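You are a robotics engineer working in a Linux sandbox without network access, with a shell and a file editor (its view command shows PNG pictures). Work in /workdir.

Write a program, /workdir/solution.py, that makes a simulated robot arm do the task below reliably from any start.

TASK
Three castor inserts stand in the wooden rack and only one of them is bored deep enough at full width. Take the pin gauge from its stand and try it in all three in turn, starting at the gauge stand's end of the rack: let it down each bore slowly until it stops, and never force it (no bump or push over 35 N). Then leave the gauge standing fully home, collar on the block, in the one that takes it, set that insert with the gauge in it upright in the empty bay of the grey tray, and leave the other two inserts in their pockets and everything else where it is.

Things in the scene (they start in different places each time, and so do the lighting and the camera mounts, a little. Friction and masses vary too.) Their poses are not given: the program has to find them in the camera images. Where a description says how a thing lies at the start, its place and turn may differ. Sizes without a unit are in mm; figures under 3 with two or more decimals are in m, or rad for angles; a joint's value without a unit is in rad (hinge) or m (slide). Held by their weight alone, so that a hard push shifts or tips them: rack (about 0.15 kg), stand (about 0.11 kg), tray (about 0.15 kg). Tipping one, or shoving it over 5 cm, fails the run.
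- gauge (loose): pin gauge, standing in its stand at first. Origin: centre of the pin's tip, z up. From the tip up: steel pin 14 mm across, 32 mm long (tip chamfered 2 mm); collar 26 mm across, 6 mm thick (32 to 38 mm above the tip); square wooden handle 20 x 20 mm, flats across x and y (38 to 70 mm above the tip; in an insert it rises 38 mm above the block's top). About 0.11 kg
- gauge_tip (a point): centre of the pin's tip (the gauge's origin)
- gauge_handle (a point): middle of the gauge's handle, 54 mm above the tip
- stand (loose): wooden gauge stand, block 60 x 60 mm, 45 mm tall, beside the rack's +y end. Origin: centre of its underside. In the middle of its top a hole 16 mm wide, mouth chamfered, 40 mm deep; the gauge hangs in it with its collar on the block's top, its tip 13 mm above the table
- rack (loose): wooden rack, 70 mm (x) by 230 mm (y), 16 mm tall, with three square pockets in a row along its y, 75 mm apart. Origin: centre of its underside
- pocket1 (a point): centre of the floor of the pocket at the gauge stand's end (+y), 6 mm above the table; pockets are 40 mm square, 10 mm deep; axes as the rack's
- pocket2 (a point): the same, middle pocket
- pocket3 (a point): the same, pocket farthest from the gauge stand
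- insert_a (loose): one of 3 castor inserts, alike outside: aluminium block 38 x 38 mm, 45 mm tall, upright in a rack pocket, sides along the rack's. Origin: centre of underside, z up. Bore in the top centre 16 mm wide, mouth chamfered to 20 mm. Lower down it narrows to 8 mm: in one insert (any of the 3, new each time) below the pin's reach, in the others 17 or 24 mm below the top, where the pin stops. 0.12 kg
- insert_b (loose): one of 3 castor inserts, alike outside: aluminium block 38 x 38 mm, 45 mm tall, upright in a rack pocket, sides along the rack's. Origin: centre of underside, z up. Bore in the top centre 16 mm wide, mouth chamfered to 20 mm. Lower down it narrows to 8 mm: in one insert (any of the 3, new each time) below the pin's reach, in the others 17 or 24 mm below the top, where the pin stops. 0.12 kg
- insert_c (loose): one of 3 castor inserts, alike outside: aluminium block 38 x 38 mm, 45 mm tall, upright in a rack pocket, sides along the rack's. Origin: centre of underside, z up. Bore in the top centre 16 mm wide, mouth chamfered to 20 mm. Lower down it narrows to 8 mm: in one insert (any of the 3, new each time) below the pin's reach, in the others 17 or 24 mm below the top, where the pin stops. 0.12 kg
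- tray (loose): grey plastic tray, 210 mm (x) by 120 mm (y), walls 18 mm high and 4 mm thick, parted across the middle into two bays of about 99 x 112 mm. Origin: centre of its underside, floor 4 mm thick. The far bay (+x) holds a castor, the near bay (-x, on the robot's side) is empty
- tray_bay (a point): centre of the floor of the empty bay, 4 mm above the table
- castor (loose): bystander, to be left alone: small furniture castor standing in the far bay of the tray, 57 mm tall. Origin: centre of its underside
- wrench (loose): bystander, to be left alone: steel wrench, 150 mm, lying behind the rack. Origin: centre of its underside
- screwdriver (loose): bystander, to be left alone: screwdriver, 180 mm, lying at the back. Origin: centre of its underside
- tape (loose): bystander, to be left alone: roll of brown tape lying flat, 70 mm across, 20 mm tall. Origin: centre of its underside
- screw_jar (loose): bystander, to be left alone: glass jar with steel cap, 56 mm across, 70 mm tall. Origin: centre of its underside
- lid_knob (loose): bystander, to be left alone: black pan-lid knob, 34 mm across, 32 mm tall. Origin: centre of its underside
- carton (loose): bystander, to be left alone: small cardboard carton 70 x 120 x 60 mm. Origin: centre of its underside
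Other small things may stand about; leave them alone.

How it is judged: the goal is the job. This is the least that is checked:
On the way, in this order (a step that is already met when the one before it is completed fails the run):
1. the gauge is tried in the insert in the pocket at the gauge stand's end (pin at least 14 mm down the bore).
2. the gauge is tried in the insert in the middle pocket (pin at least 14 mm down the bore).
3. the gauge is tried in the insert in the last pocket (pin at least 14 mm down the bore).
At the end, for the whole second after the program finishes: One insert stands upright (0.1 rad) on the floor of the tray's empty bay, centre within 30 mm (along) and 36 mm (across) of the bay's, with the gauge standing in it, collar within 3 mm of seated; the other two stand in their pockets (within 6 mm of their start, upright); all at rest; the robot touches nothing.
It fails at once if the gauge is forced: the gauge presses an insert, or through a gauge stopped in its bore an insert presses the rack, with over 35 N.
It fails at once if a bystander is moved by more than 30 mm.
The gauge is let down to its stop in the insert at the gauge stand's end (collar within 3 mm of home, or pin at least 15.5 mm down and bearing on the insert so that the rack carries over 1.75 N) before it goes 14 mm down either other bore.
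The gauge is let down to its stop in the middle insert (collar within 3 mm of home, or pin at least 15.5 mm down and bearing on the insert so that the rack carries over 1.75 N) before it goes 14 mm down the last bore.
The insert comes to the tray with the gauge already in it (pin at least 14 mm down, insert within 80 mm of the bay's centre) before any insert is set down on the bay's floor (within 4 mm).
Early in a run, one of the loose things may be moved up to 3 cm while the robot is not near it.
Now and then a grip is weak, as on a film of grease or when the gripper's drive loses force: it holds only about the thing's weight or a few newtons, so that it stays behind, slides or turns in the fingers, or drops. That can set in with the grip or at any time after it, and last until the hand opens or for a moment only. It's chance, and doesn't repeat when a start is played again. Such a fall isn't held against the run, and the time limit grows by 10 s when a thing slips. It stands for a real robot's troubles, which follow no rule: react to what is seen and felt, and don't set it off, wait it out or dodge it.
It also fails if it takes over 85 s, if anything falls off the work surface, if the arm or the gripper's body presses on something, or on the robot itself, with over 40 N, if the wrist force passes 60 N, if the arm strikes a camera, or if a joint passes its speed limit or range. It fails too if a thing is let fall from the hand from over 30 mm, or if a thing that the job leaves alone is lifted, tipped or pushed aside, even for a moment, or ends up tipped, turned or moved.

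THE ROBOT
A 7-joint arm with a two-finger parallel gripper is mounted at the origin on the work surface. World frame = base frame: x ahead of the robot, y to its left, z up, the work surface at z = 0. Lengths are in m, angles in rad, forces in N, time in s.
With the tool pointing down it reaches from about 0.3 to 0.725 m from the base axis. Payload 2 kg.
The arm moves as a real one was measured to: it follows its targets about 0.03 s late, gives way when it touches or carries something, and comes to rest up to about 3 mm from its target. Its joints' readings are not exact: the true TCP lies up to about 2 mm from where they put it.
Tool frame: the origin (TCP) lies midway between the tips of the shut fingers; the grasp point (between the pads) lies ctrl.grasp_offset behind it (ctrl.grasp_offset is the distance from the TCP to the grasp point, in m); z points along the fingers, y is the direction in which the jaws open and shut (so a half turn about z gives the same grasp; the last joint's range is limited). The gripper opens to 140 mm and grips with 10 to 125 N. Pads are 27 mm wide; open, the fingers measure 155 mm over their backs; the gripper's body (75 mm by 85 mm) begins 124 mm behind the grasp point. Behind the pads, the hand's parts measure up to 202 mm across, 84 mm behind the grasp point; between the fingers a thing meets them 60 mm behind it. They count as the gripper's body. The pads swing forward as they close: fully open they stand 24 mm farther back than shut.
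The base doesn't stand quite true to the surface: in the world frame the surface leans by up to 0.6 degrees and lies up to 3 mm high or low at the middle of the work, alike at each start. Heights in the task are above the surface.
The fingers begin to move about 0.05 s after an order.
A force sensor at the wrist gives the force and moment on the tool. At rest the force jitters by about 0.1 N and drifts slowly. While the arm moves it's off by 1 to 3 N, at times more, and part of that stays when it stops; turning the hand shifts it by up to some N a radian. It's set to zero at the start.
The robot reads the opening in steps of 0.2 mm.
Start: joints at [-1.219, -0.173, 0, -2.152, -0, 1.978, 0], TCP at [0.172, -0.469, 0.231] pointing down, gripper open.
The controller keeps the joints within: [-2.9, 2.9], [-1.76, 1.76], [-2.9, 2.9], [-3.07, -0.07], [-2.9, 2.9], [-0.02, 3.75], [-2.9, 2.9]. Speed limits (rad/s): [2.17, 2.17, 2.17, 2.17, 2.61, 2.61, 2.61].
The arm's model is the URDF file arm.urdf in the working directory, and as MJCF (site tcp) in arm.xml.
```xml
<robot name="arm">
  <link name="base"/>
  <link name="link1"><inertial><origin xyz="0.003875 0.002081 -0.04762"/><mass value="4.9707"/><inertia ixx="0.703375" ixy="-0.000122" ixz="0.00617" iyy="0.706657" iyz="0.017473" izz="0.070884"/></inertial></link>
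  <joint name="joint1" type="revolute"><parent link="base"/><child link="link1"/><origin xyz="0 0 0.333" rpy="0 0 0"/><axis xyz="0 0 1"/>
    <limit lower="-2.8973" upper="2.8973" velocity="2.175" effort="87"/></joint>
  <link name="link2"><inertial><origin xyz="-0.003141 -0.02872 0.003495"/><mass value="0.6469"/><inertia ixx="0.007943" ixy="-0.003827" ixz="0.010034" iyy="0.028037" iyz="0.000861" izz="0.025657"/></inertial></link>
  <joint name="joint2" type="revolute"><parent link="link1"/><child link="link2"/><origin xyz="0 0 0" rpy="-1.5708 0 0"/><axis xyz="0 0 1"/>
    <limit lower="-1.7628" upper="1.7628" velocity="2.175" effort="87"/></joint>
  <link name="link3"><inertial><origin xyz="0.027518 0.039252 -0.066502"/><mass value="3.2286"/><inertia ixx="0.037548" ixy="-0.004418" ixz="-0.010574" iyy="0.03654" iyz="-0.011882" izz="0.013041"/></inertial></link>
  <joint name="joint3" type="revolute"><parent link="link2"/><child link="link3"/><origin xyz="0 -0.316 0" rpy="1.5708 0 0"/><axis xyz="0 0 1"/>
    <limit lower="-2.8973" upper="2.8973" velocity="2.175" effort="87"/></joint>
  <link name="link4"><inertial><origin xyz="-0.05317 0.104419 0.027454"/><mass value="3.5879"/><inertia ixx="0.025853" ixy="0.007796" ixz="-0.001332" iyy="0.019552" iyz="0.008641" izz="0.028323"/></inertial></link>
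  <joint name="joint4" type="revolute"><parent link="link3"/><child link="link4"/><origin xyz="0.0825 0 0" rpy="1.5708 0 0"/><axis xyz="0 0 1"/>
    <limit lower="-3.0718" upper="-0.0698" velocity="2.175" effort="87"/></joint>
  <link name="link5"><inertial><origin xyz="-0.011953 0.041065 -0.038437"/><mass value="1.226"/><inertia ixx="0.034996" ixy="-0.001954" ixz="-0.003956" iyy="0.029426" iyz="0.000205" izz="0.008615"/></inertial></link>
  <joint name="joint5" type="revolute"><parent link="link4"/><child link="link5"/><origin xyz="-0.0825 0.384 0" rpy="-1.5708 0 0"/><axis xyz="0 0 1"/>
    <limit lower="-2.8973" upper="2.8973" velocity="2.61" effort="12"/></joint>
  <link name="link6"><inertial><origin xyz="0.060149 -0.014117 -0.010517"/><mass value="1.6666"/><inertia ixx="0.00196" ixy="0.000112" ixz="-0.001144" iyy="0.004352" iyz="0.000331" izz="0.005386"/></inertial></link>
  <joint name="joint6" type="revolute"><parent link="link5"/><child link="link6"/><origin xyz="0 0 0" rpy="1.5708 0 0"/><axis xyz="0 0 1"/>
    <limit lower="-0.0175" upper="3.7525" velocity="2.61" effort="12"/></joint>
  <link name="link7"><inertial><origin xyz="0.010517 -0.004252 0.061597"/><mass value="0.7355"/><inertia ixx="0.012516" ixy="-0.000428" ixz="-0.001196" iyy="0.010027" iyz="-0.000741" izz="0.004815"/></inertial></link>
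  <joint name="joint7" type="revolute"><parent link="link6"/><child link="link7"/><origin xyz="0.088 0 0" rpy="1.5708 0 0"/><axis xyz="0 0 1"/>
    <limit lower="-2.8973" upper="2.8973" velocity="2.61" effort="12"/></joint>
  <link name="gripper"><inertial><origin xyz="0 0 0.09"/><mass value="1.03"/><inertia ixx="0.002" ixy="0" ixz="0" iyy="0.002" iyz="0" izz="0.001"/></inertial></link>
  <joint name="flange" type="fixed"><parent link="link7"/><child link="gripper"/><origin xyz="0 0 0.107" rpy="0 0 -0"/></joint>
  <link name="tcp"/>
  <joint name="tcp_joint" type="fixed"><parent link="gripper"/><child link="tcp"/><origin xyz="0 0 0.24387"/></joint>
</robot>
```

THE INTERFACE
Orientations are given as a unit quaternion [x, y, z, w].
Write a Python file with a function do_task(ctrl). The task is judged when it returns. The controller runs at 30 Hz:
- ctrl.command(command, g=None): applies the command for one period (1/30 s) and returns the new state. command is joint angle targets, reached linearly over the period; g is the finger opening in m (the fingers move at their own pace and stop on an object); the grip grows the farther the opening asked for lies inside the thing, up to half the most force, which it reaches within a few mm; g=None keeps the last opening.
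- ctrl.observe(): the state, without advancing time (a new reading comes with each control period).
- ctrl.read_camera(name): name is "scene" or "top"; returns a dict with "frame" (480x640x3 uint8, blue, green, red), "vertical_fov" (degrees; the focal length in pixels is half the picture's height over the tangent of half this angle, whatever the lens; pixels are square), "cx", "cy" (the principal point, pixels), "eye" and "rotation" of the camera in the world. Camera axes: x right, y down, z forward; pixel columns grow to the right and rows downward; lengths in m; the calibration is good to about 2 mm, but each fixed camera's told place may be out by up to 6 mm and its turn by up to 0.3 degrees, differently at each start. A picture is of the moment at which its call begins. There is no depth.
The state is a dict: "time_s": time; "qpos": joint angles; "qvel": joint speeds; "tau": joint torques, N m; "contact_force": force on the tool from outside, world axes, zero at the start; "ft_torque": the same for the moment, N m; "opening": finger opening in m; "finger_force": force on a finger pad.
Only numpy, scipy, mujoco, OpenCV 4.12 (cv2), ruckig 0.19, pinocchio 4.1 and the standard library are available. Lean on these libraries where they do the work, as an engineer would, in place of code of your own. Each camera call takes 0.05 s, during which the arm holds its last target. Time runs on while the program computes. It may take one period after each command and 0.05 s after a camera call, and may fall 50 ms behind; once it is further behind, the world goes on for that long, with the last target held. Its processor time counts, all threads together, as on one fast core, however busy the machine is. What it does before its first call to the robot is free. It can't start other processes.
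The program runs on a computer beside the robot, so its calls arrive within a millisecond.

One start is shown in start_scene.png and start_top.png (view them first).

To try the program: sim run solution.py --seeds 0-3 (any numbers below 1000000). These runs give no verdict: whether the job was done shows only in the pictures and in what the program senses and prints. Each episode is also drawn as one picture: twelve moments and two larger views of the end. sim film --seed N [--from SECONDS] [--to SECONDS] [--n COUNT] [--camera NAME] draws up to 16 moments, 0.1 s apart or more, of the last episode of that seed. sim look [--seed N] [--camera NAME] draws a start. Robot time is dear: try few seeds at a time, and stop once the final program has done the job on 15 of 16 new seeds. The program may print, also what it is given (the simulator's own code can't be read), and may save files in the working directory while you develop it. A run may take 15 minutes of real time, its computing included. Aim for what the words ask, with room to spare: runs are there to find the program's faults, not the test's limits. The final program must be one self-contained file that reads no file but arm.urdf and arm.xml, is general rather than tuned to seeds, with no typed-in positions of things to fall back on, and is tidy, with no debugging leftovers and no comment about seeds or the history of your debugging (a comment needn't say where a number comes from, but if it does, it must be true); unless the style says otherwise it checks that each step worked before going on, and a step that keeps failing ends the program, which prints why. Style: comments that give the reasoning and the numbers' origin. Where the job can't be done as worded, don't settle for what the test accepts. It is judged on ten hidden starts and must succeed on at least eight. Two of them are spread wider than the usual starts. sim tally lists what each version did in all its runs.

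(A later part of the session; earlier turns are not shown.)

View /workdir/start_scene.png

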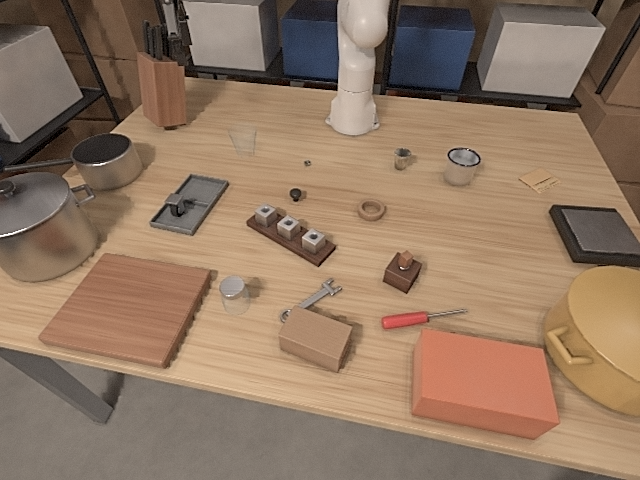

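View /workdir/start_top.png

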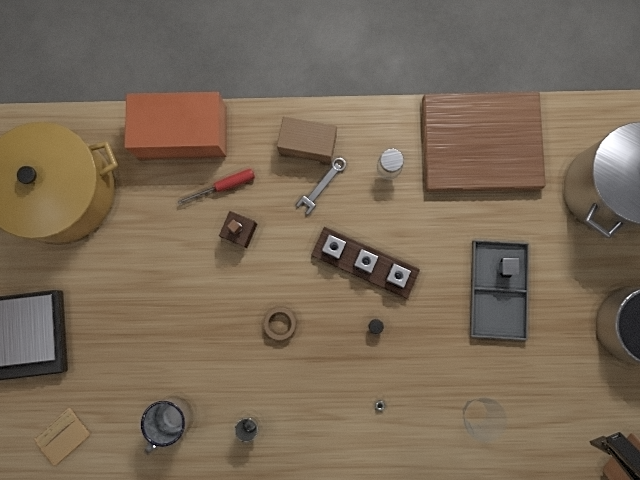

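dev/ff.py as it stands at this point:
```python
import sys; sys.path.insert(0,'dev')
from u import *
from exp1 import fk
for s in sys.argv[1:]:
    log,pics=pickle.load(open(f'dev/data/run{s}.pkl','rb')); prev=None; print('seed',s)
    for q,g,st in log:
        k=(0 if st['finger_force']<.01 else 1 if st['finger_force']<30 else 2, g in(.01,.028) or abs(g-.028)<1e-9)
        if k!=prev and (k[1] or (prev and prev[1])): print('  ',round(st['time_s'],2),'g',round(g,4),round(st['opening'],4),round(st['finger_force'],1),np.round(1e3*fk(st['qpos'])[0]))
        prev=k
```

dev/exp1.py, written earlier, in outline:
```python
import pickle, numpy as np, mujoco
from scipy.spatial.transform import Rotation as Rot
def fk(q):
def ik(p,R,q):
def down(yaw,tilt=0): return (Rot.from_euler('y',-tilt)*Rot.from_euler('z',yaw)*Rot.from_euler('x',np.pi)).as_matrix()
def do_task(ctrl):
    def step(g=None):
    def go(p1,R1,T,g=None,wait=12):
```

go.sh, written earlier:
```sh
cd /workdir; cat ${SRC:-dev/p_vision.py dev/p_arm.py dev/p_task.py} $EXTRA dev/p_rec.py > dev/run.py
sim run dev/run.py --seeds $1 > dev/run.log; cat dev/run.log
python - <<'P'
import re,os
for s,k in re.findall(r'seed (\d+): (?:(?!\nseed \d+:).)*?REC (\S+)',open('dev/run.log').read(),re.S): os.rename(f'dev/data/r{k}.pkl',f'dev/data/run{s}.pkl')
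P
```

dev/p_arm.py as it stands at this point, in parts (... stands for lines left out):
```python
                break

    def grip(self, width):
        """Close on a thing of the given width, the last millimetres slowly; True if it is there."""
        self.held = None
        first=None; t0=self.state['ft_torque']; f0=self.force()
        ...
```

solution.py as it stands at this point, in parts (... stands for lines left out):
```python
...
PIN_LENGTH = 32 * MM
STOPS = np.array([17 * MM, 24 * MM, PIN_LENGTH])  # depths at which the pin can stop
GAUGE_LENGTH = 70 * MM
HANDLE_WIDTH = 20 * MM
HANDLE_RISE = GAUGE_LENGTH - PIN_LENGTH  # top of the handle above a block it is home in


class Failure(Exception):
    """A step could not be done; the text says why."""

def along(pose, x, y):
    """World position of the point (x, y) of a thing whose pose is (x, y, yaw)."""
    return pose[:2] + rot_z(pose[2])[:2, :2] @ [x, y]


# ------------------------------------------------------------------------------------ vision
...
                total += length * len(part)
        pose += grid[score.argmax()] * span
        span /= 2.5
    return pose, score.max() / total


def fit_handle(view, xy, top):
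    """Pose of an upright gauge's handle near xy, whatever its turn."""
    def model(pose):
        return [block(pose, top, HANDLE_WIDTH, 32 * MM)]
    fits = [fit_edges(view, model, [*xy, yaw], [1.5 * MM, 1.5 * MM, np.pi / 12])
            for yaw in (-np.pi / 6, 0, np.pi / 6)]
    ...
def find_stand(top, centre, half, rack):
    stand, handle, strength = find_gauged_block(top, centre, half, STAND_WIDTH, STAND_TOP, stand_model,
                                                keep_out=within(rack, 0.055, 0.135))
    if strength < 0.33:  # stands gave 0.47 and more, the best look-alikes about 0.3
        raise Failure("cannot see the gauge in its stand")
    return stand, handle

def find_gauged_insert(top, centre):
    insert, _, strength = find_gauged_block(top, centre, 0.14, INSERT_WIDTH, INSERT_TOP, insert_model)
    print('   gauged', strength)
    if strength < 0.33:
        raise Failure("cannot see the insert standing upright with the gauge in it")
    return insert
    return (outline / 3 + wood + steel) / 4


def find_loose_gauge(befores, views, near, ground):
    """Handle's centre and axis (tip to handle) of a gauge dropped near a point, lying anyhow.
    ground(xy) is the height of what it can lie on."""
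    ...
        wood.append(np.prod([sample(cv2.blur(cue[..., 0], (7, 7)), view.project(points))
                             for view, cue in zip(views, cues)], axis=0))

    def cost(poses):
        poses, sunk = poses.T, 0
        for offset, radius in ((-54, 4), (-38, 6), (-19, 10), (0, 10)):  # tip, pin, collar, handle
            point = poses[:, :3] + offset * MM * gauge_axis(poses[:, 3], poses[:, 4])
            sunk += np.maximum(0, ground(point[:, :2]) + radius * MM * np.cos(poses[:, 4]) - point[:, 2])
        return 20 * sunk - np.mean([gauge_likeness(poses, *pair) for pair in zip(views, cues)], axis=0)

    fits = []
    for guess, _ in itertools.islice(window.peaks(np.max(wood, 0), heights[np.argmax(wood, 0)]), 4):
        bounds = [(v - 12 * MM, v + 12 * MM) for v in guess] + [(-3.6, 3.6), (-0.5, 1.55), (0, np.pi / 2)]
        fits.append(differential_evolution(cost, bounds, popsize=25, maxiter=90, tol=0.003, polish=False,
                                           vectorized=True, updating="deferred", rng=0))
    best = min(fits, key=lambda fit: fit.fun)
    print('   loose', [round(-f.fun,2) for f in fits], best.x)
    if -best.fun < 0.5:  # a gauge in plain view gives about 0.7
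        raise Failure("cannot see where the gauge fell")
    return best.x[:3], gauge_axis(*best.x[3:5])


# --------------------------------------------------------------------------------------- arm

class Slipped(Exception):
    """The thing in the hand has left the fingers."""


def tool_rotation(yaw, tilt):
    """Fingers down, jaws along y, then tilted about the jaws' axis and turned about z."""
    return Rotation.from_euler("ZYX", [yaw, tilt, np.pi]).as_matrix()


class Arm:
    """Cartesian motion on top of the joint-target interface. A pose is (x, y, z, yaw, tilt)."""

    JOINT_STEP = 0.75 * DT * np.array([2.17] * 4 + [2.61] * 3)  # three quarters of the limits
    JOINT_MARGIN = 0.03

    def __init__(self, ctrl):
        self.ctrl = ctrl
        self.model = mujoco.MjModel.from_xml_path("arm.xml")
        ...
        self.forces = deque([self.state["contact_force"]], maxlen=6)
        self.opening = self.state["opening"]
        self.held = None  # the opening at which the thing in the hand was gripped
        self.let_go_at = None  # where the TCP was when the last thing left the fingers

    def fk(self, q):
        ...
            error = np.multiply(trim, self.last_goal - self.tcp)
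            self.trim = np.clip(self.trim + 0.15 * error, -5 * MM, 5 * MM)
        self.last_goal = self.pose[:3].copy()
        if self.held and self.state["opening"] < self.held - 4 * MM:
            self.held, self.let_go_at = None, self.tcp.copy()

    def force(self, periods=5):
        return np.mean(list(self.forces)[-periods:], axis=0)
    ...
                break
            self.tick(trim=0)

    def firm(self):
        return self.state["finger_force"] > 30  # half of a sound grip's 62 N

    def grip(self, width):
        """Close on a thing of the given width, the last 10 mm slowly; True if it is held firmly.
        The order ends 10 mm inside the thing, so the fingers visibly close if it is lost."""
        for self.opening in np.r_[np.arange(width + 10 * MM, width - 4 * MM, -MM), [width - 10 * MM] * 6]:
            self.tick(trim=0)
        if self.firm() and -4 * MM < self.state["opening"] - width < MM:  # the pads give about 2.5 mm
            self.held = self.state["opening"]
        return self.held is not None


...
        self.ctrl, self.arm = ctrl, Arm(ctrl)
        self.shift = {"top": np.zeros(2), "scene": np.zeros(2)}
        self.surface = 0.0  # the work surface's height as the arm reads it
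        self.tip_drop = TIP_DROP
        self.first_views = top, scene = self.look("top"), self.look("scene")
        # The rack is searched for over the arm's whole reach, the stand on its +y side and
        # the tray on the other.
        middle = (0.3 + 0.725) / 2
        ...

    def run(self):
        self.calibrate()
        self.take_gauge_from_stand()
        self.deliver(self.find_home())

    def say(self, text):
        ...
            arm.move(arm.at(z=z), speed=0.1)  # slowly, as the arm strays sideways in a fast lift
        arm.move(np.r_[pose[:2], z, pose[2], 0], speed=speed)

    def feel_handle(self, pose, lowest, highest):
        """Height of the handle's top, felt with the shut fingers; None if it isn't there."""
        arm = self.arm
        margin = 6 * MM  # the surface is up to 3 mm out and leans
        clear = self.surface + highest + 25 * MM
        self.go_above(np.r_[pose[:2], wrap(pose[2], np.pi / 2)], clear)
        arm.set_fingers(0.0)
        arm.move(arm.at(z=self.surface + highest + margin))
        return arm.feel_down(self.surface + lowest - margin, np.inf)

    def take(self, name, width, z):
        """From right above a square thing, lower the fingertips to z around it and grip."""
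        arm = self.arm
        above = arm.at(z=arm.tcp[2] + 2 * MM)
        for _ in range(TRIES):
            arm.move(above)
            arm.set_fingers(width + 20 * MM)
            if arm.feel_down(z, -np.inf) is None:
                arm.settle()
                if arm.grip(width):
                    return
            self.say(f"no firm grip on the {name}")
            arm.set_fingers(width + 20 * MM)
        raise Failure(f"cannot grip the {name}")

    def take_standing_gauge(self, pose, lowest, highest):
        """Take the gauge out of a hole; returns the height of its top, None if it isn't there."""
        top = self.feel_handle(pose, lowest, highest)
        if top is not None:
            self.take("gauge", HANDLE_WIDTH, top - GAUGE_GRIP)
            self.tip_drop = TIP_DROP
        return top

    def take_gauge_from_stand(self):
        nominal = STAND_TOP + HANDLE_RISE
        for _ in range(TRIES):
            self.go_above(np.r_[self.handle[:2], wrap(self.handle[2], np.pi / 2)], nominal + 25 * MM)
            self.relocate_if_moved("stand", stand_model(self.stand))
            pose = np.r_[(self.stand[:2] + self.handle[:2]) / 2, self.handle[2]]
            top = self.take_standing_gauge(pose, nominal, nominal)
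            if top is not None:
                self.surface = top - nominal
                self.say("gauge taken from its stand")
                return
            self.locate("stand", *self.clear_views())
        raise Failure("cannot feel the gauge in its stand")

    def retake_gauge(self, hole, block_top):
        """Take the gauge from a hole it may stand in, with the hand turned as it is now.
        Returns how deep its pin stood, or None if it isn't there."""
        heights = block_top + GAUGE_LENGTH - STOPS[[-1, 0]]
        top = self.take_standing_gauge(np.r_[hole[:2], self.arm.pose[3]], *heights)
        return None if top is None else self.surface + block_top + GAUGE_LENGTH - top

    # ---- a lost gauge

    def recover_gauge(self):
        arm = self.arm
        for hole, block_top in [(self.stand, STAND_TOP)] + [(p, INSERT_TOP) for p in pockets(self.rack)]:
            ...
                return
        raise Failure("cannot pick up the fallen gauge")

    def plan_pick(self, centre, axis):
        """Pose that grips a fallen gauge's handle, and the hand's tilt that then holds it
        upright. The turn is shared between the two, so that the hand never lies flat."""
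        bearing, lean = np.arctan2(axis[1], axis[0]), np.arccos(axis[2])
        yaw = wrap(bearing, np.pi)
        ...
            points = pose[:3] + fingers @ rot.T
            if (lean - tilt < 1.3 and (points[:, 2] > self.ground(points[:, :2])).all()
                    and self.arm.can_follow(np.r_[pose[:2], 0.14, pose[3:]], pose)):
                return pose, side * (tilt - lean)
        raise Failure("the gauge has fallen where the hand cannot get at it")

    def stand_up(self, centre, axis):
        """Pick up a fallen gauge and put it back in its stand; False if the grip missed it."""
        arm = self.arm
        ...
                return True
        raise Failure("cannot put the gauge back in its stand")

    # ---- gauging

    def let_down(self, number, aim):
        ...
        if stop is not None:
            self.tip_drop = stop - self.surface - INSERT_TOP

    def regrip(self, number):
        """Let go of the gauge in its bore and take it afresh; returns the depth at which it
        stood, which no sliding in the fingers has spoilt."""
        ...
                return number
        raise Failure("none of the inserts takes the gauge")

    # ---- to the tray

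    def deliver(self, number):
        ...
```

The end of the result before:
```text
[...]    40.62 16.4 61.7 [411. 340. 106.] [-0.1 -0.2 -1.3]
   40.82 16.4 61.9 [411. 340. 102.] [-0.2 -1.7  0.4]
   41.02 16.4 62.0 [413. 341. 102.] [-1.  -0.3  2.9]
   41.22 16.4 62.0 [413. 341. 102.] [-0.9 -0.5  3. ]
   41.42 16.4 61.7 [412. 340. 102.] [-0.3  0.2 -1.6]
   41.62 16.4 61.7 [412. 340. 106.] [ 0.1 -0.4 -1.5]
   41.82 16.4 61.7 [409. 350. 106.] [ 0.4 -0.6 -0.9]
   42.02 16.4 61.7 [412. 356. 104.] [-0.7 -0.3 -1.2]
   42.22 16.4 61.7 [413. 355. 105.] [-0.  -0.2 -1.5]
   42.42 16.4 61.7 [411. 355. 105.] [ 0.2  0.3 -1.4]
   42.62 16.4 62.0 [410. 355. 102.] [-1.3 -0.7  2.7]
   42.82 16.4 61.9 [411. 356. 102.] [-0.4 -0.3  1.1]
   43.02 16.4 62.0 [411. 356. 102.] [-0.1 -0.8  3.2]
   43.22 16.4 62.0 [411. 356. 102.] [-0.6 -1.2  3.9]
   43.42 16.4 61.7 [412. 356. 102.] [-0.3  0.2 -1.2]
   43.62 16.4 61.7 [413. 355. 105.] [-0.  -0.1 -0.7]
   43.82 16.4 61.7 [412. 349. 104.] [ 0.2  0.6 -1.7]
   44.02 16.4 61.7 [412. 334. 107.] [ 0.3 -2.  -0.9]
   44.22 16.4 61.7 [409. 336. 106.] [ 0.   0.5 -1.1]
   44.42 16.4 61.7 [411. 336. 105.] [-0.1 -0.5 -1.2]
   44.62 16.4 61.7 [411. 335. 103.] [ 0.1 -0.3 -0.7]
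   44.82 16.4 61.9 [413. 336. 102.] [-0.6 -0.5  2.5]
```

```bash
cd /workdir; python dev/ff.py 0 1 2 3 4 5 6 7 12 13 | awk '/seed/{print} ($3==0.01||$3==0.028)&&$5<30&&$5>0{print}'; python - <<'E'
import pickle
for s in (0,1,2,3,4,5,6,7,12,13):
    log,_=pickle.load(open(f'dev/data/run{s}.pkl','rb'))
    f=[st['finger_force'] for q,g,st in log if abs(g-.01)<1e-9 or abs(g-.028)<1e-9]; print(s,sum(1<x<55 for x in f),len(f))
E
sim film --seed 9 --from 32.5 --to 37 --n 4; sim film --seed 11 --from 52 --to 53 --n 1
```

```text
seed 0
   8.15 g 0.028 0.0286 0.1 [518. 268.  53.]
   8.75 g 0.01 0.0198 5.2 [518. 268.  53.]
seed 1
   8.18 g 0.028 0.0288 0.3 [598. 162.  52.]
   8.78 g 0.01 0.0198 5.1 [599. 162.  52.]
seed 2
seed 3
seed 4
   12.73 g 0.01 0.0189 28.8 [567. 116.  82.]
seed 5
seed 6
seed 7
seed 12
seed 13
0 3 566
1 3 566
2 0 955
3 0 939
4 724 925
5 0 729
6 0 716
7 0 929
12 0 157
13 0 153
picture: /workdir/pics/part_2_9.png
picture: /workdir/pics/part_3_11.png
```

View /workdir/pics/part_2_9.png

View /workdir/pics/part_3_11.png

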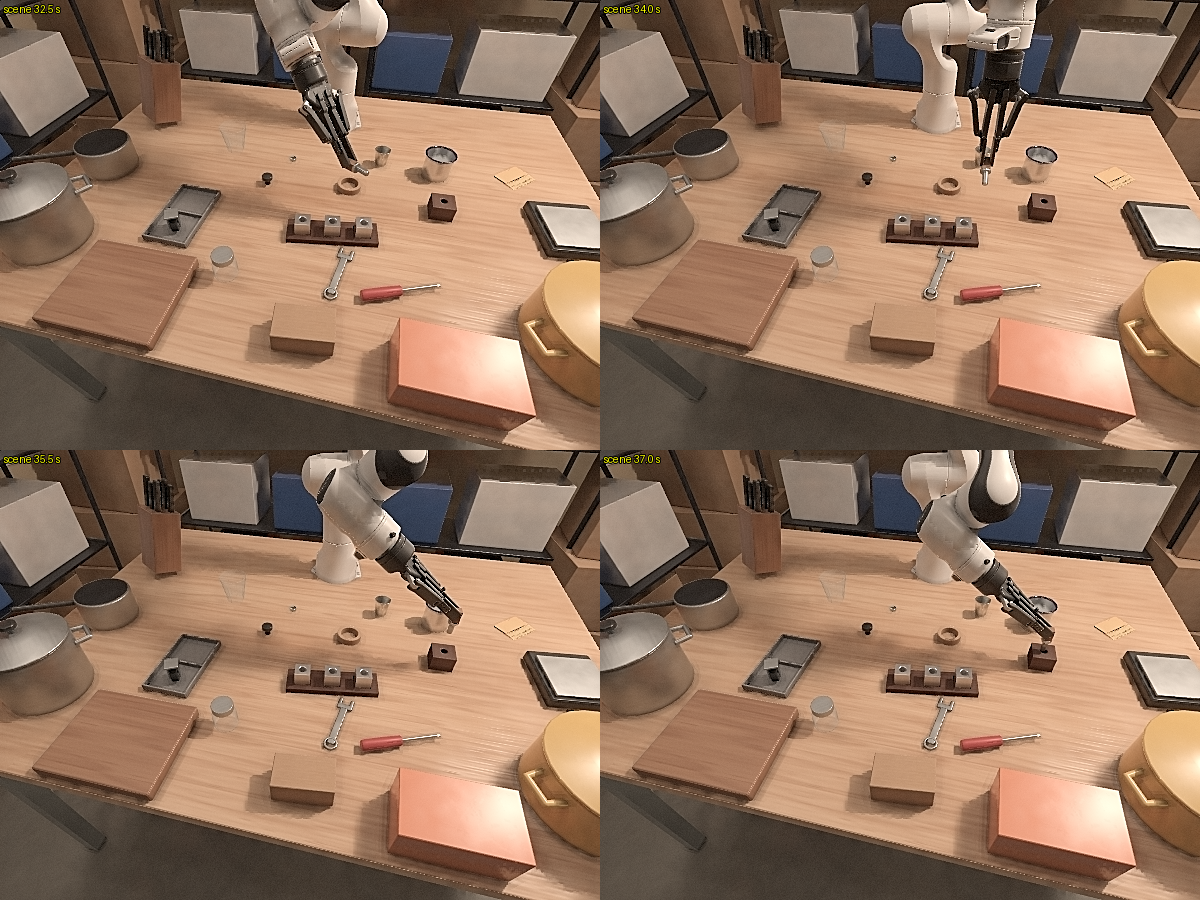

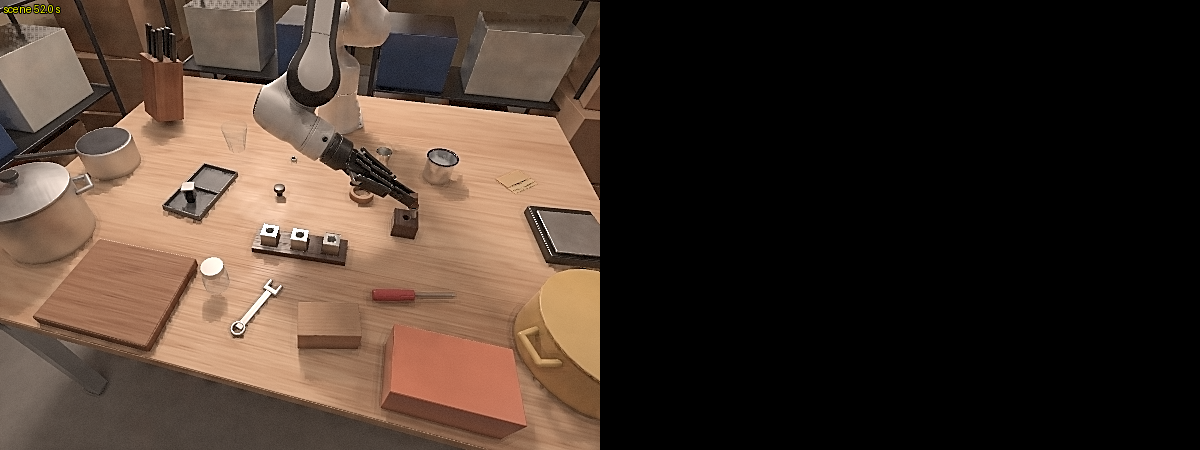

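```bash
cd /workdir; cat > dev/t8.py <<'E'
import sys; sys.path.insert(0,'.'); sys.path.insert(0,'dev')
from solution import *
import pickle
from exp1 import fk
np.set_printoptions(precision=4,suppress=True)
ims=[]
for s in (9,11):
    log,pics=pickle.load(open(f'dev/data/run{s}.pkl','rb'))
    V={}
    for n in ('top','scene'):
        L=[p for p in pics if p[0]==n]; sh=np.mean([fingertip_shift(View(p[2]),*fk(p[1]['qpos']))[0] for p in L[1:3]],0)
        V[n]=(View(L[0][2],sh),View(L[-1][2],sh))
    a,b=V['top']; r=find_rack(a,(.5,0),.42); st,h=find_stand(a,(.5,r[1]+.27),.33,r)
    print(st,fit_edges(b,stand_model,st,[.008,.008,.1],4))
    # scene consistency on inserts
    w=V['scene'][0]; print('scene-top',fit_edges(w,rack_model,r,[.002,.002,.02])[0]-r, fit_edges(w,stand_model,st,[.002,.002,.02])[0]-st)
    c,ax={9:(np.array([0.4744,0.071,0.0099]),gauge_axis(-2.0538,-0.0977)),11:(np.array([0.7052,0.0462,0.0122]),gauge_axis(-3.3274,-.26))}[s]
    for v in (b,V['scene'][1]):
        u=v.project(c-.02*ax).astype(int); k=7
        im=cv2.resize(np.uint8((np.exp(v.log)-20)[u[1]-27:u[1]+27,u[0]-27:u[0]+27].clip(0,255)),None,fx=k,fy=k,interpolation=cv2.INTER_CUBIC)
        for t in (-54,-22,-16,0,16): cv2.circle(im,np.round((v.project(c+ax*t*MM)-u+27.5)*k).astype(int).tolist(),3,(0,255,0),-1)
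        ims.append(im)
f=cv2.imread('pics/part_2_9.png'); g=cv2.imread('pics/part_3_11.png')
z=lambda im,x,y: cv2.resize(im[y-35:y+35,x-35:x+35],(378,378),interpolation=cv2.INTER_CUBIC)
cv2.imwrite('dev/m.png',np.vstack([np.hstack(ims),np.hstack([z(f,987,165),z(f,450,625),z(f,1043,640),z(g,408,208)])]))
E
python dev/t8.py
```

View /workdir/dev/m.png

```text
[0.4115 0.3471 0.0024] (array([ 0.4118,  0.3471, -0.0056]), np.float64(0.8365810631734483))
scene-top [0.001  0.0005 0.015 ] [-0.002   0.0005 -0.02  ]
[0.484  0.253  0.0274] (array([0.484 , 0.253 , 0.0274]), np.float64(0.8718282931211673))
scene-top [-0.0015 -0.0005  0.    ] [-0.0031 -0.0015 -0.0172]
```

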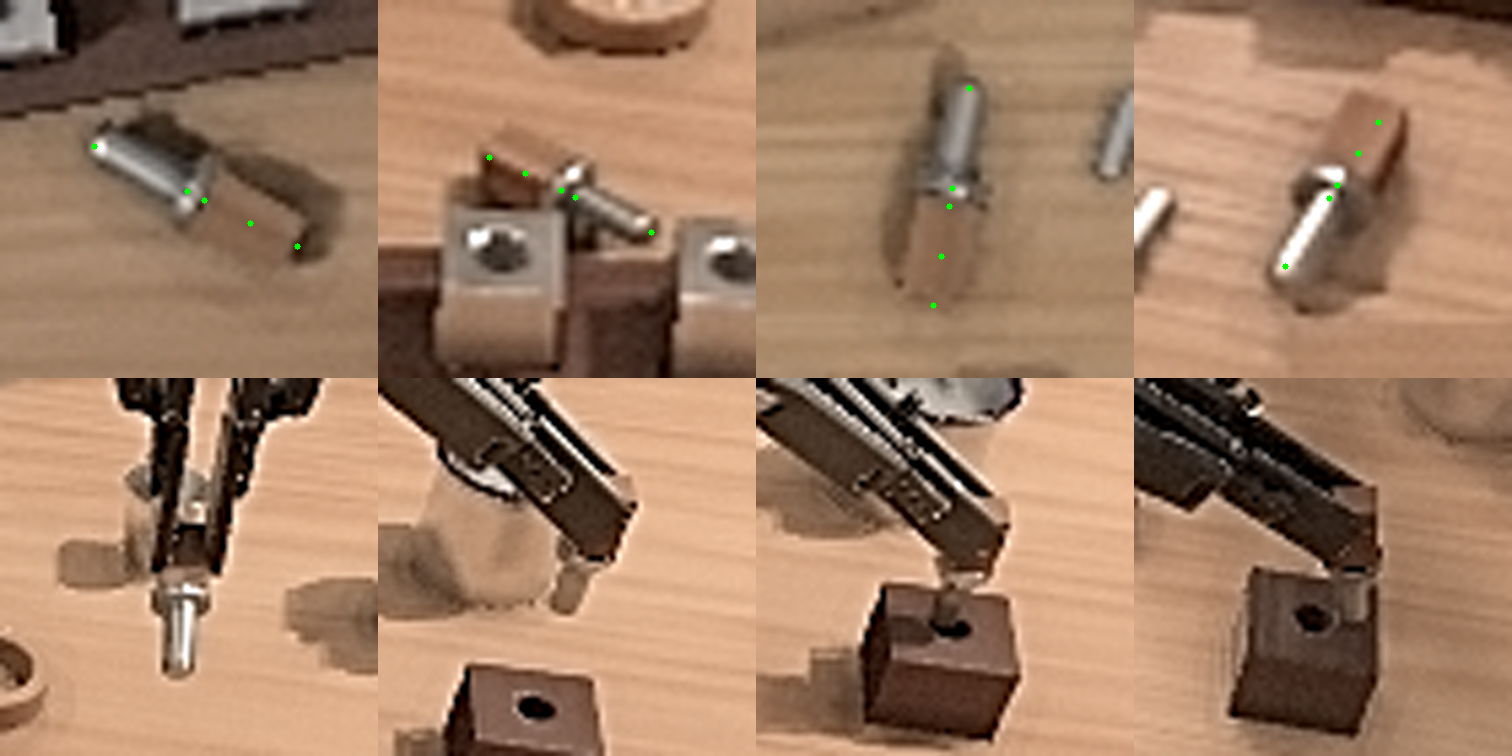

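```bash
cd /workdir; cat > dev/t9.py <<'E'
import sys; sys.path.insert(0,'.'); sys.path.insert(0,'dev')
from solution import *
import pickle
from exp1 import fk
np.set_printoptions(precision=4,suppress=True)
log,pics=pickle.load(open(f'dev/data/run9.pkl','rb'))
L=[p for p in pics if p[0]=='scene']; sh=np.mean([fingertip_shift(View(p[2]),*fk(p[1]['qpos']))[0] for p in L[1:3]],0); v=View(L[0][2],sh)
at=lambda t: fk(min(log,key=lambda x:abs(x[2]['time_s']-t))[2]['qpos'])
c,ax=np.array([0.4744,0.071,0.0099]),gauge_axis(-2.0538,-0.0977)
p,R=at(30.7); P=np.array([(c+ax*t*MM-p)@R*[1,0,1] for t in (-54,-22,-16,0,16)]); print(P,p,R)
f=cv2.imread('pics/part_2_9.png'); ims=[]
for t,o in ((32.5,(0,0)),(34,(600,0)),(35.5,(0,450)),(37,(600,450))):
    p,R=at(t); pr=lambda X:(v.project(X)+.5)*.9375-.5+o
    u=pr(p-[0,0,.02]).astype(int); k=9; im=cv2.resize(f[u[1]-22:u[1]+22,u[0]-20:u[0]+20],None,fx=k,fy=k,interpolation=cv2.INTER_CUBIC)
    d=lambda X,col:[cv2.circle(im,np.round((x-u+[20.5,22.5])*k).astype(int).tolist(),3,col,-1) for x in pr(X)]
    d(p+P@R.T,(0,255,0)); d(p+np.array([[a,b,0] for a in(-.0135,.0135) for b in(-.0175,.0175)])@R.T,(0,0,255)); d(np.array([[.4115,.3471,.045]]),(255,0,0)); ims.append(im); print(R@(P[-1]-P[0]))
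cv2.imwrite('dev/m.png',np.hstack(ims))
E
python dev/t9.py
```

View /workdir/dev/m.png

```text
[[ 0.0388 -0.      0.0318]
 [ 0.0134 -0.      0.0123]
 [ 0.0086 -0.      0.0087]
 [-0.0041 -0.     -0.001 ]
 [-0.0168 -0.     -0.0107]] [0.4767 0.0739 0.012 ] [[ 0.3405  0.8862  0.3143]
 [ 0.6481 -0.4634  0.6044]
 [ 0.6812 -0.0021 -0.7321]]
[-0.0368 -0.0594 -0.0041]
[-0.0618 -0.0107  0.0311]
[0.0003 0.0007 0.07  ]
[0.     0.0002 0.07  ]
```

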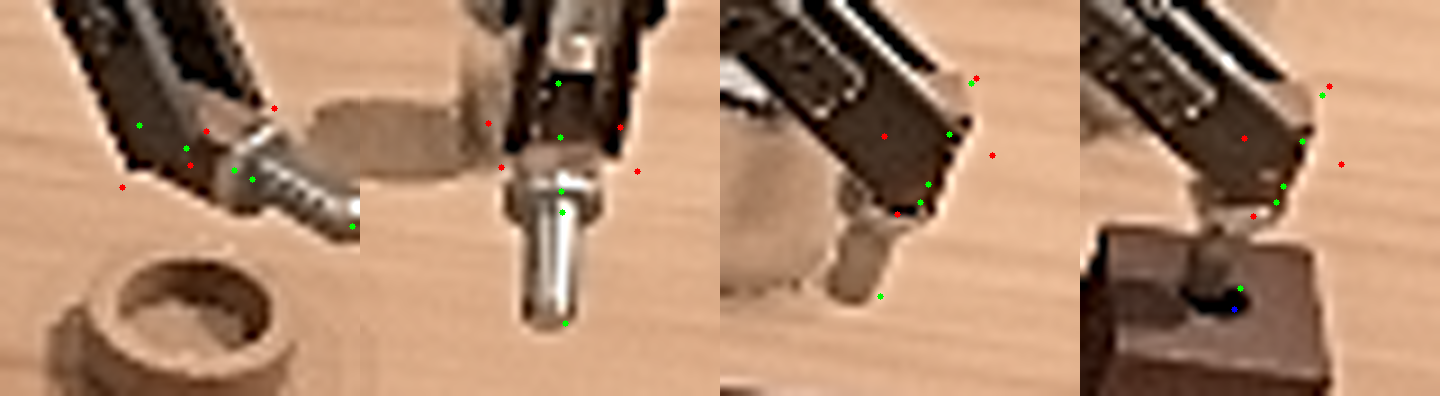

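```bash
cd /workdir; python - <<'E'
s=open('solution.py').read()
def rep(x,y):
    global s
    assert s.count(x)==1,x
    s=s.replace(x,y)
def between(a,b,new):
    global s
    i=s.index(a); j=s.index(b,i); s=s[:i]+new+s[j:]
# vision
between("    def cost(poses):","    fits = []\n    for guess, _ in itertools.islice(window.peaks(np.max(wood",'''    def cost(poses):
        poses, gaps = poses.T, []
        for offset, radius in ((-54, 5), (-40, 7), (-19, 12), (0, 10), (14, 10)):  # tip to handle's end
            point = poses[:, :3] + offset * MM * gauge_axis(poses[:, 3], poses[:, 4])
            gaps.append(point[:, 2] - radius * MM * np.cos(poses[:, 4]) - ground(point[:, :2]))
        unsupported = np.maximum(0, abs(np.min(gaps, 0)) - 2 * MM)  # it neither sinks nor floats
        return 20 * unsupported - np.mean([gauge_likeness(poses, *pair) for pair in zip(views, cues)], 0)

''')
between("        fits.append(differential_evolution","    best = min(fits","        fits.append(minimise(cost, bounds))\n")
rep("def find_loose_gauge(",'''def minimise(cost, bounds):
    return differential_evolution(cost, bounds, popsize=25, maxiter=90, tol=0.003, polish=False,
                                  vectorized=True, updating="deferred", rng=0)


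def find_loose_gauge(''')
rep('''    return best.x[:3], gauge_axis(*best.x[3:5])
''','''    return best.x[:3], gauge_axis(*best.x[3:5])


def find_held_gauge(befores, views, centre, bearing, slope):
    """Tip and slope of a gauge held near the given pose. The jaws fix its bearing and leave it
    free only to shift and turn in their upright middle plane."""
    cues = [gauge_cues(before, now) for before, now in zip(befores, views)]

    def poses(forward, up, new_slope):
        centres = centre + np.outer(forward, gauge_axis(bearing, 0)) + np.outer(up, [0, 0, 1])
        return np.c_[centres, np.full(len(centres), bearing), new_slope, np.zeros(len(centres))]

    def cost(x):
        return -np.mean([gauge_likeness(poses(*x), *pair) for pair in zip(views, cues)], 0)

    fit = minimise(cost, [(-10 * MM, 10 * MM)] * 2 + [(slope - 0.25, slope + 0.6)])  # it droops if anything
    print('   held', fit.x-[0,0,slope], fit.fun)
    return poses(*fit.x[:, None])[0, :3] - HANDLE_TO_TIP * gauge_axis(bearing, fit.x[2]), fit.x[2]
''')
rep("HANDLE_WIDTH = 20 * MM\n","HANDLE_WIDTH = 20 * MM\nHANDLE_LENGTH = 32 * MM\nHANDLE_TO_TIP = 54 * MM  # from the handle's centre\n")
rep("HANDLE_WIDTH, 32 * MM)","HANDLE_WIDTH, HANDLE_LENGTH)")
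rep("""    if strength < 0.33:
        raise Failure("cannot see the insert""","""    if strength < 0.22:  # grey on grey, an insert in the tray gives only about 0.4
        raise Failure("cannot see the insert""")
# arm
rep("    JOINT_MARGIN = 0.03\n","    JOINT_MARGIN = 0.03\n    FIRM_GRIP = 52.0  # N on a pad; a sound grip reads 61\n")
rep("        self.let_go_at = None ","        self.weakened = False  # the pad force has sagged at some time during this grip\n        self.track = deque([self.tcp], maxlen=6)\n        self.let_go_at = None ")
rep('''        if self.held and self.state["opening"] < self.held - 4 * MM:
            self.held, self.let_go_at = None, self.tcp.copy()
''','''        self.track.append(self.tcp)
        if self.held:
            self.weakened |= self.state["finger_force"] < self.FIRM_GRIP
            if self.state["opening"] < self.held - 4 * MM:
                self.held, self.let_go_at = None, self.track[0]  # it began to go some periods ago
''')
between("    def firm(self):","    def grip(","")
rep("True if it is held firmly.","True if it is there.")
between("        if self.firm() and -4","        return self.held is not None",'''        if -5 * MM < self.state["opening"] - width < MM:  # the pads give 2.5 mm, 4 mm at their tips
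            self.held, self.weakened = self.state["opening"], False
''')
# job
rep("        self.tip_drop = TIP_DROP\n        self.first_views","        self.tip_drop = TIP_DROP\n        self.gauge_top = None  # the height of its top, while the gauge stands free right below the hand\n        self.first_views")
rep("        self.take_gauge_from_stand()\n","        self.reach_gauge()\n")
between("    def feel_handle(","    # ---- a lost gauge",'''    def feel_handle(self, pose, lowest, highest):
        """Height of the handle's top, felt with the shut fingers; None if it isn't there."""
        arm = self.arm
        margin = 6 * MM  # the surface is up to 3 mm out and leans
        self.go_above(np.r_[pose[:2], wrap(pose[2], np.pi / 2)], self.surface + highest + 25 * MM)
        arm.set_fingers(0.0)
        arm.move(arm.at(z=self.surface + highest + margin))
        top = arm.feel_down(self.surface + lowest - margin, np.inf)
        arm.move(arm.at(z=arm.tcp[2] + 2 * MM))
        return top

    def take(self, name, width, z):
        """From right above a square thing, lower the fingertips to z around it, grip, and try
        the grip on a lift of 7 mm, which leaves the thing guided by its hole or pocket."""
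        arm = self.arm
        for _ in range(2 * TRIES):
            arm.set_fingers(width + 20 * MM)
            if arm.feel_down(z, -np.inf) is not None:
                raise Failure(f"the fingers are blocked on their way down around the {name}")
            arm.settle()
            if arm.grip(width):
                arm.move(arm.at(z=z + 7 * MM), speed=0.05)
                if not arm.weakened:
                    return
                arm.feel_down(z, np.inf)
            self.say(f"no firm grip on the {name}; gripping again")
        raise Failure(f"cannot get a firm grip on the {name}")

    def reach_gauge(self):
        """Feel the gauge in its stand, which also tells the height of the work surface."""
        nominal = STAND_TOP + HANDLE_RISE
        for _ in range(TRIES):
            self.go_above(np.r_[self.handle[:2], wrap(self.handle[2], np.pi / 2)], nominal + 25 * MM)
            self.relocate_if_moved("stand", stand_model(self.stand))
            pose = np.r_[(self.stand[:2] + self.handle[:2]) / 2, self.handle[2]]
            self.gauge_top = self.feel_handle(pose, nominal, nominal)
            if self.gauge_top is not None:
                self.surface = self.gauge_top - nominal
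                self.say(f"gauge found in its stand; the surface is at {self.surface / MM:+.1f} mm")
                return
            self.locate("stand", *self.clear_views())
        raise Failure("cannot feel the gauge in its stand")

    def feel_gauge_in(self, hole, block_top):
        """Whether the gauge stands in a hole, turned about as the hand is now."""
        heights = block_top + GAUGE_LENGTH - STOPS[[-1, 0]]
        self.gauge_top = self.feel_handle(np.r_[hole[:2], self.arm.pose[3]], *heights)
        return self.gauge_top is not None

''')
between("    def recover_gauge(","    def plan_pick",'''    def recover_gauge(self, number):
        """End with the hand above the gauge standing in a hole. A fallen gauge goes into the
        insert that is to be tried next, which keeps the order of the trials."""
        arm, inserts = self.arm, pockets(self.rack)
        for hole, block_top in [(self.stand, STAND_TOP)] + [(pocket, INSERT_TOP) for pocket in inserts]:
            if np.linalg.norm(arm.let_go_at[:2] - hole[:2]) < 6 * MM and self.feel_gauge_in(hole, block_top):
                return
        self.say("the gauge has fallen over; picking it up")
        near = arm.let_go_at[:2]
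        for _ in range(TRIES):
            top, scene = self.clear_views()
            self.locate("rack", top, scene)
            centre, axis = find_loose_gauge(self.first_views, (top, scene), near, self.ground)
            if self.pick_fallen(centre, axis):
                self.stand_up(pockets(self.rack)[number], centre, axis)
                if self.feel_gauge_in(pockets(self.rack)[number], INSERT_TOP):
                    return
            near = arm.let_go_at[:2] if np.isfinite(0) and False else centre[:2]
        raise Failure("cannot pick up the fallen gauge")

''')
between("    def recover_gauge(","    def plan_pick",'''    def recover_gauge(self, number):
        """End with the hand above the gauge standing in a hole. A fallen gauge goes into the
        insert that is to be tried next, which keeps the order of the trials."""
        arm = self.arm
        for hole, block_top in [(self.stand, STAND_TOP)] + [(p, INSERT_TOP) for p in pockets(self.rack)]:
            if np.linalg.norm(arm.let_go_at[:2] - hole[:2]) < 6 * MM and self.feel_gauge_in(hole, block_top):
                return
        self.say("the gauge has fallen over; picking it up")
        for _ in range(TRIES):
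            views = self.clear_views()
            self.locate("rack", *views)  # the fall may have shifted it
            pocket = pockets(self.rack)[number]
            in_hand = self.pick_fallen(*find_loose_gauge(self.first_views, views, arm.let_go_at[:2], self.ground))
            if in_hand:
                self.stand_up(pocket, *in_hand)
                if self.feel_gauge_in(pocket, INSERT_TOP):
                    return
        raise Failure("cannot pick up the fallen gauge")

''')
rep('''        """Pose that grips a fallen gauge's handle, and the hand's tilt that then holds it
        upright. The turn is shared between the two, so that the hand never lies flat."""''','''        """Pose that grips a fallen gauge's handle. The hand leans over the handle's end, so
        that it needn't lie flat later to hold the gauge upright."""''')
rep("                return pose, side * (tilt - lean)\n","                return pose\n")
between("    def stand_up(","    # ---- gauging",'''    def pick_fallen(self, centre, axis):
        """Lift a fallen gauge and look how it sits in the fingers. Returns its tip in the tool
        frame and the hand's tilt that holds it upright, or None if the grip missed it."""
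        arm, height = self.arm, 0.13
        pick = self.plan_pick(centre, axis)
        arm.set_fingers(HANDLE_WIDTH + 22 * MM)
        arm.move(np.r_[pick[:2], height, pick[3:]], np.r_[pick[:2], pick[2] + 20 * MM, pick[3:]])
        if arm.feel_down(pick[2], pick[2] + 5 * MM) is not None:
            arm.move(arm.at(z=arm.tcp[2] + MM))
        arm.settle()
        if not arm.grip(HANDLE_WIDTH):
            arm.set_fingers(HANDLE_WIDTH + 22 * MM)
            return None
        centre_in_hand = (centre - arm.tcp) @ arm.rot * [1, 0, 1]  # the jaws have centred it
        arm.move(arm.at(z=height), speed=0.15)
        arm.wait(0.15)
        tip, slope = find_held_gauge(self.first_views, (self.look("top"), self.look("scene")),
                                     arm.tcp + arm.rot @ centre_in_hand,
                                     np.arctan2(axis[1], axis[0]), np.arcsin(axis[2]))
        return (tip - arm.tcp) @ arm.rot, pick[4] - np.copysign(np.pi / 2 - slope, pick[4])

    def stand_up(self, pocket, tip_in_hand, tilt):
        """Turn the picked-up gauge upright, lower it into an insert and let go."""
        arm, height = self.arm, 0.14
        # The hand leans to one side, as leaning forward nearly straightens the wrist.
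        for yaw in np.copysign(np.pi / 2, arm.pose[3]) * np.array([1, -1]):
            mouth = np.r_[pocket[:2], self.surface + INSERT_TOP] - tool_rotation(yaw, tilt) @ tip_in_hand
            above = np.r_[mouth[:2], height, yaw, tilt]
            if arm.can_follow(above, np.r_[mouth - [0, 0, PIN_LENGTH], yaw, tilt]):
                break
        else:
            raise Failure("cannot reach the rack with the hand leaning")
        arm.move(above)
        for aim in AIMS[1:]:
            arm.move(arm.at(z=mouth[2] + 8 * MM), speed=0.15)
            arm.move(arm.at(mouth[:2] + [0, aim]))
            stop = arm.feel_down(mouth[2] - 26 * MM, np.inf)
            print('   standup', aim, stop and stop-mouth[2])
            if stop is None or stop < mouth[2] - 9 * MM:  # past the chamfers, so it can't fall out
                arm.set_fingers(HANDLE_WIDTH + 22 * MM)
                arm.move(arm.at(z=height), arm.at(pocket, height, tilt=0))
                return
        raise Failure("cannot get the picked-up gauge into the bore")

''')
between("    def regrip(","    # ---- to the tray",'''    def standing_depth(self):
        """The pin's depth with the gauge standing free in its insert, which no sliding in the
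        fingers has spoilt. A held gauge is loosened, and the fingertips feel for its collar."""
        arm = self.arm
        if self.gauge_top is None:
            arm.set_fingers(HANDLE_WIDTH + 1.5 * MM)
            collar = arm.feel_down(self.surface + INSERT_TOP + 2 * MM, np.inf)  # it is 6 mm thick
            if collar is None:
                raise Failure("cannot feel the gauge's collar")
            self.gauge_top = collar + HANDLE_LENGTH
            arm.move(arm.at(z=collar + 2 * MM))
        return self.surface + INSERT_TOP + GAUGE_LENGTH - self.gauge_top

    def gauge_once(self, number, aim):
        """One attempt at an insert: the pin's depth at its stop, or None if it got to none."""
        arm = self.arm
        if not arm.held and self.gauge_top is None:
            self.recover_gauge(number)
            if np.linalg.norm(arm.pose[:2] - pockets(self.rack)[number][:2]) < PITCH / 2:
                return self.standing_depth()  # feeling for it has pressed it on its stop
        if not arm.held:
            top, self.gauge_top, self.tip_drop = self.gauge_top, None, TIP_DROP
            self.take("gauge", HANDLE_WIDTH, top - GAUGE_GRIP)
        depth = self.let_down(number, aim)
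        # Sliding down in the fingers makes a depth read small; the collar keeps it from
        # reading more than 1.5 mm large.
        if depth < 6 * MM:
            self.say("the gauge stopped high: it has slid in the fingers or missed the bore")
            self.measure_tip(number)
            return None
        if arm.weakened or abs(STOPS - depth).min() > 2 * MM or abs(self.tip_drop - TIP_DROP) > 2 * MM:
            self.say(f"the gauge may have slid (depth reads {depth / MM:.1f} mm); feeling for its collar")
            depth = self.standing_depth()
        return depth if depth > STOPS[0] - 3 * MM else None

    def try_insert(self, number):
        """Leave the gauge at its stop in an insert; returns the pin's depth."""
        aims = deque(AIMS)
        for _ in range(len(AIMS) + 1):
            try:
                depth = self.gauge_once(number, aims[0])
            except Slipped:
                self.say("the gauge slipped from the fingers")
                continue
            if depth is not None:
                self.say(f"insert {number + 1}: the pin stops {depth / MM:.1f} mm down")
                return depth
            aims.rotate(-1)
        raise Failure(f"cannot let the gauge down to its stop in insert {number + 1}")

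    def find_home(self):
        """Try all three in turn, then leave the gauge home; returns that insert's number."""
        depths = [self.try_insert(number) for number in range(3)]
        if max(depths) < HOME_DEPTH:  # a slide of 8 or 15 mm makes the deep bore read as a stop
            self.say("no bore took the gauge, so it may have slid; feeling for its collar")
            depths[2] = self.standing_depth()
        if depths[2] > HOME_DEPTH:
            return 2
        for number in sorted((0, 1), key=lambda n: -depths[n]):
            depth = self.try_insert(number)
            if depth < HOME_DEPTH < depths[number]:
                depth = self.standing_depth()
            if depth > HOME_DEPTH:
                return number
        raise Failure("none of the inserts takes the gauge")

''')
open('solution.py','w').write(s)
E
SRC=solution.py EXTRA=dev/x_drop.py bash dev/go.sh 9-13 | grep -v -e drawn -e cal -e REC -e printed
```

```text
seed 9: ran (53.54 s, 2.09 s of it while the program computed)
  peaks (forces smoothed over 0.04 s; joint_speed as a share of its limit): {'wrist_N': 16.57, 'joint_speed': 0.72}
      9.4 s  gauge found in its stand; the surface is at +0.4 mm
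     17.9 s  insert 1: the pin stops 17.6 mm down
     19.7 s  the gauge slipped from the fingers
     19.7 s  the gauge has fallen over; picking it up
       loose [np.float64(0.76), np.float64(0.76), np.float64(0.68), np.float64(0.76)] [ 0.4741  0.0702  0.0096 -1.8607 -0.0779  0.0768]
       held [-0.0022  0.0021 -0.0115] -0.6559462547302246
       standup 0.0 -0.022278356198962623
     42.5 s  insert 2: the pin stops 24.6 mm down
     51.5 s  the gauge may have slid (depth reads 34.3 mm); feeling for its collar
    Stopped: cannot feel the gauge's collar
seed 10: stopped at 85.00 s: out of time (85.0 s, 2.95 s of it while the program computed)
  peaks (forces smoothed over 0.04 s; joint_speed as a share of its limit): {'wrist_N': 5.3, 'joint_speed': 0.75}
      9.4 s  gauge found in its stand; the surface is at +0.2 mm
     14.7 s  the gauge slipped from the fingers
     14.7 s  the gauge has fallen over; picking it up
       loose [np.float64(0.71), np.float64(0.7), np.float64(0.66), np.float64(0.65)] [ 0.5523  0.2333  0.0109 -0.465  -0.115   1.5375]
       held [-0.0037 -0.0093  0.5361] -0.49540892243385315
       standup 0.0 None
       loose [np.float64(0.73), np.float64(0.71), np.float64(0.73), np.float64(0.72)] [ 0.5536  0.2576  0.0129  1.3569 -0.0908  1.1958]
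       held [-0.0008 -0.0007 -0.0687] -0.6709460020065308
       standup 0.0 0.0012670100610087526
       standup 0.005 0.001652335297233229
       standup -0.005 -0.015348695895507372
     63.5 s  insert 1: the pin stops 17.4 mm down
     71.7 s  insert 2: the pin stops 24.5 mm down
     78.0 s  insert 3: the pin stops 32.2 mm down
seed 11: ran (76.71 s, 1.82 s of it while the program computed)
  peaks (forces smoothed over 0.04 s; joint_speed as a share of its limit): {'wrist_N': 6.01, 'joint_speed': 0.77}
      9.6 s  gauge found in its stand; the surface is at +0.1 mm
     13.5 s  no firm grip on the gauge; gripping again
     20.6 s  insert 1: the pin stops 17.8 mm down
     22.4 s  the gauge slipped from the fingers
     22.4 s  the gauge has fallen over; picking it up
       loose [np.float64(0.75), np.float64(0.66), np.float64(0.75), np.float64(0.42)] [0.6097 0.0578 0.0668 1.5949 1.0296 0.4895]
       held [-0.001  -0.0054 -0.0432] -0.5965194702148438
       standup 0.0 None
     43.5 s  insert 2: the pin stops 32.6 mm down
     47.2 s  no firm grip on the gauge; gripping again
     54.5 s  insert 3: the pin stops 24.7 mm down
     56.4 s  the rack has moved; looking again
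     65.3 s  insert 2: the pin stops 32.5 mm down
       gauged 0.5076170073909705
     75.3 s  done: the insert stands 0 mm from the bay's centre with the gauge in it
seed 12: ran (69.53 s, 1.38 s of it while the program computed)
  peaks (forces smoothed over 0.04 s; joint_speed as a share of its limit): {'wrist_N': 5.89, 'joint_speed': 0.72}
      9.4 s  gauge found in its stand; the surface is at -0.2 mm
     14.5 s  the gauge slipped from the fingers
     14.5 s  the gauge has fallen over; picking it up
       loose [np.float64(0.78), np.float64(0.78), np.float64(0.68), np.float64(0.76)] [0.5926 0.1704 0.0148 1.7261 0.1023 0.5314]
       held [-0.0009 -0.0038 -0.1987] -0.6719920635223389
       standup 0.0 -0.021734547575351648
     37.6 s  insert 1: the pin stops 24.6 mm down
     46.4 s  insert 2: the pin stops 32.3 mm down
     51.7 s  insert 3: the pin stops 17.6 mm down
     57.8 s  insert 2: the pin stops 32.3 mm down
       gauged 0.7235834152026704
     68.0 s  done: the insert stands 0 mm from the bay's centre with the gauge in it
seed 13: ran (75.51 s, 1.52 s of it while the program computed)
  peaks (forces smoothed over 0.04 s; joint_speed as a share of its limit): {'wrist_N': 6.1, 'joint_speed': 0.79}
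     10.3 s  gauge found in its stand; the surface is at +0.1 mm
     15.4 s  the gauge slipped from the fingers
     15.4 s  the gauge has fallen over; picking it up
       loose [np.float64(0.68), np.float64(0.39), np.float64(0.68), np.float64(0.43)] [ 0.5424  0.2748  0.0145  1.1784 -0.1926  0.0268]
       held [-0.0004 -0.0023  0.1383] -0.5680568218231201
       standup 0.0 -0.021431956318732362
     38.3 s  insert 1: the pin stops 24.5 mm down
     47.1 s  insert 2: the pin stops 32.3 mm down
     52.2 s  insert 3: the pin stops 17.5 mm down
     58.2 s  insert 2: the pin stops 32.3 mm down
     62.7 s  no firm grip on the insert; gripping again
       gauged 0.4952320403916608
     74.1 s  done: the insert stands 2 mm from the bay's centre with the gauge in it
5 run
```

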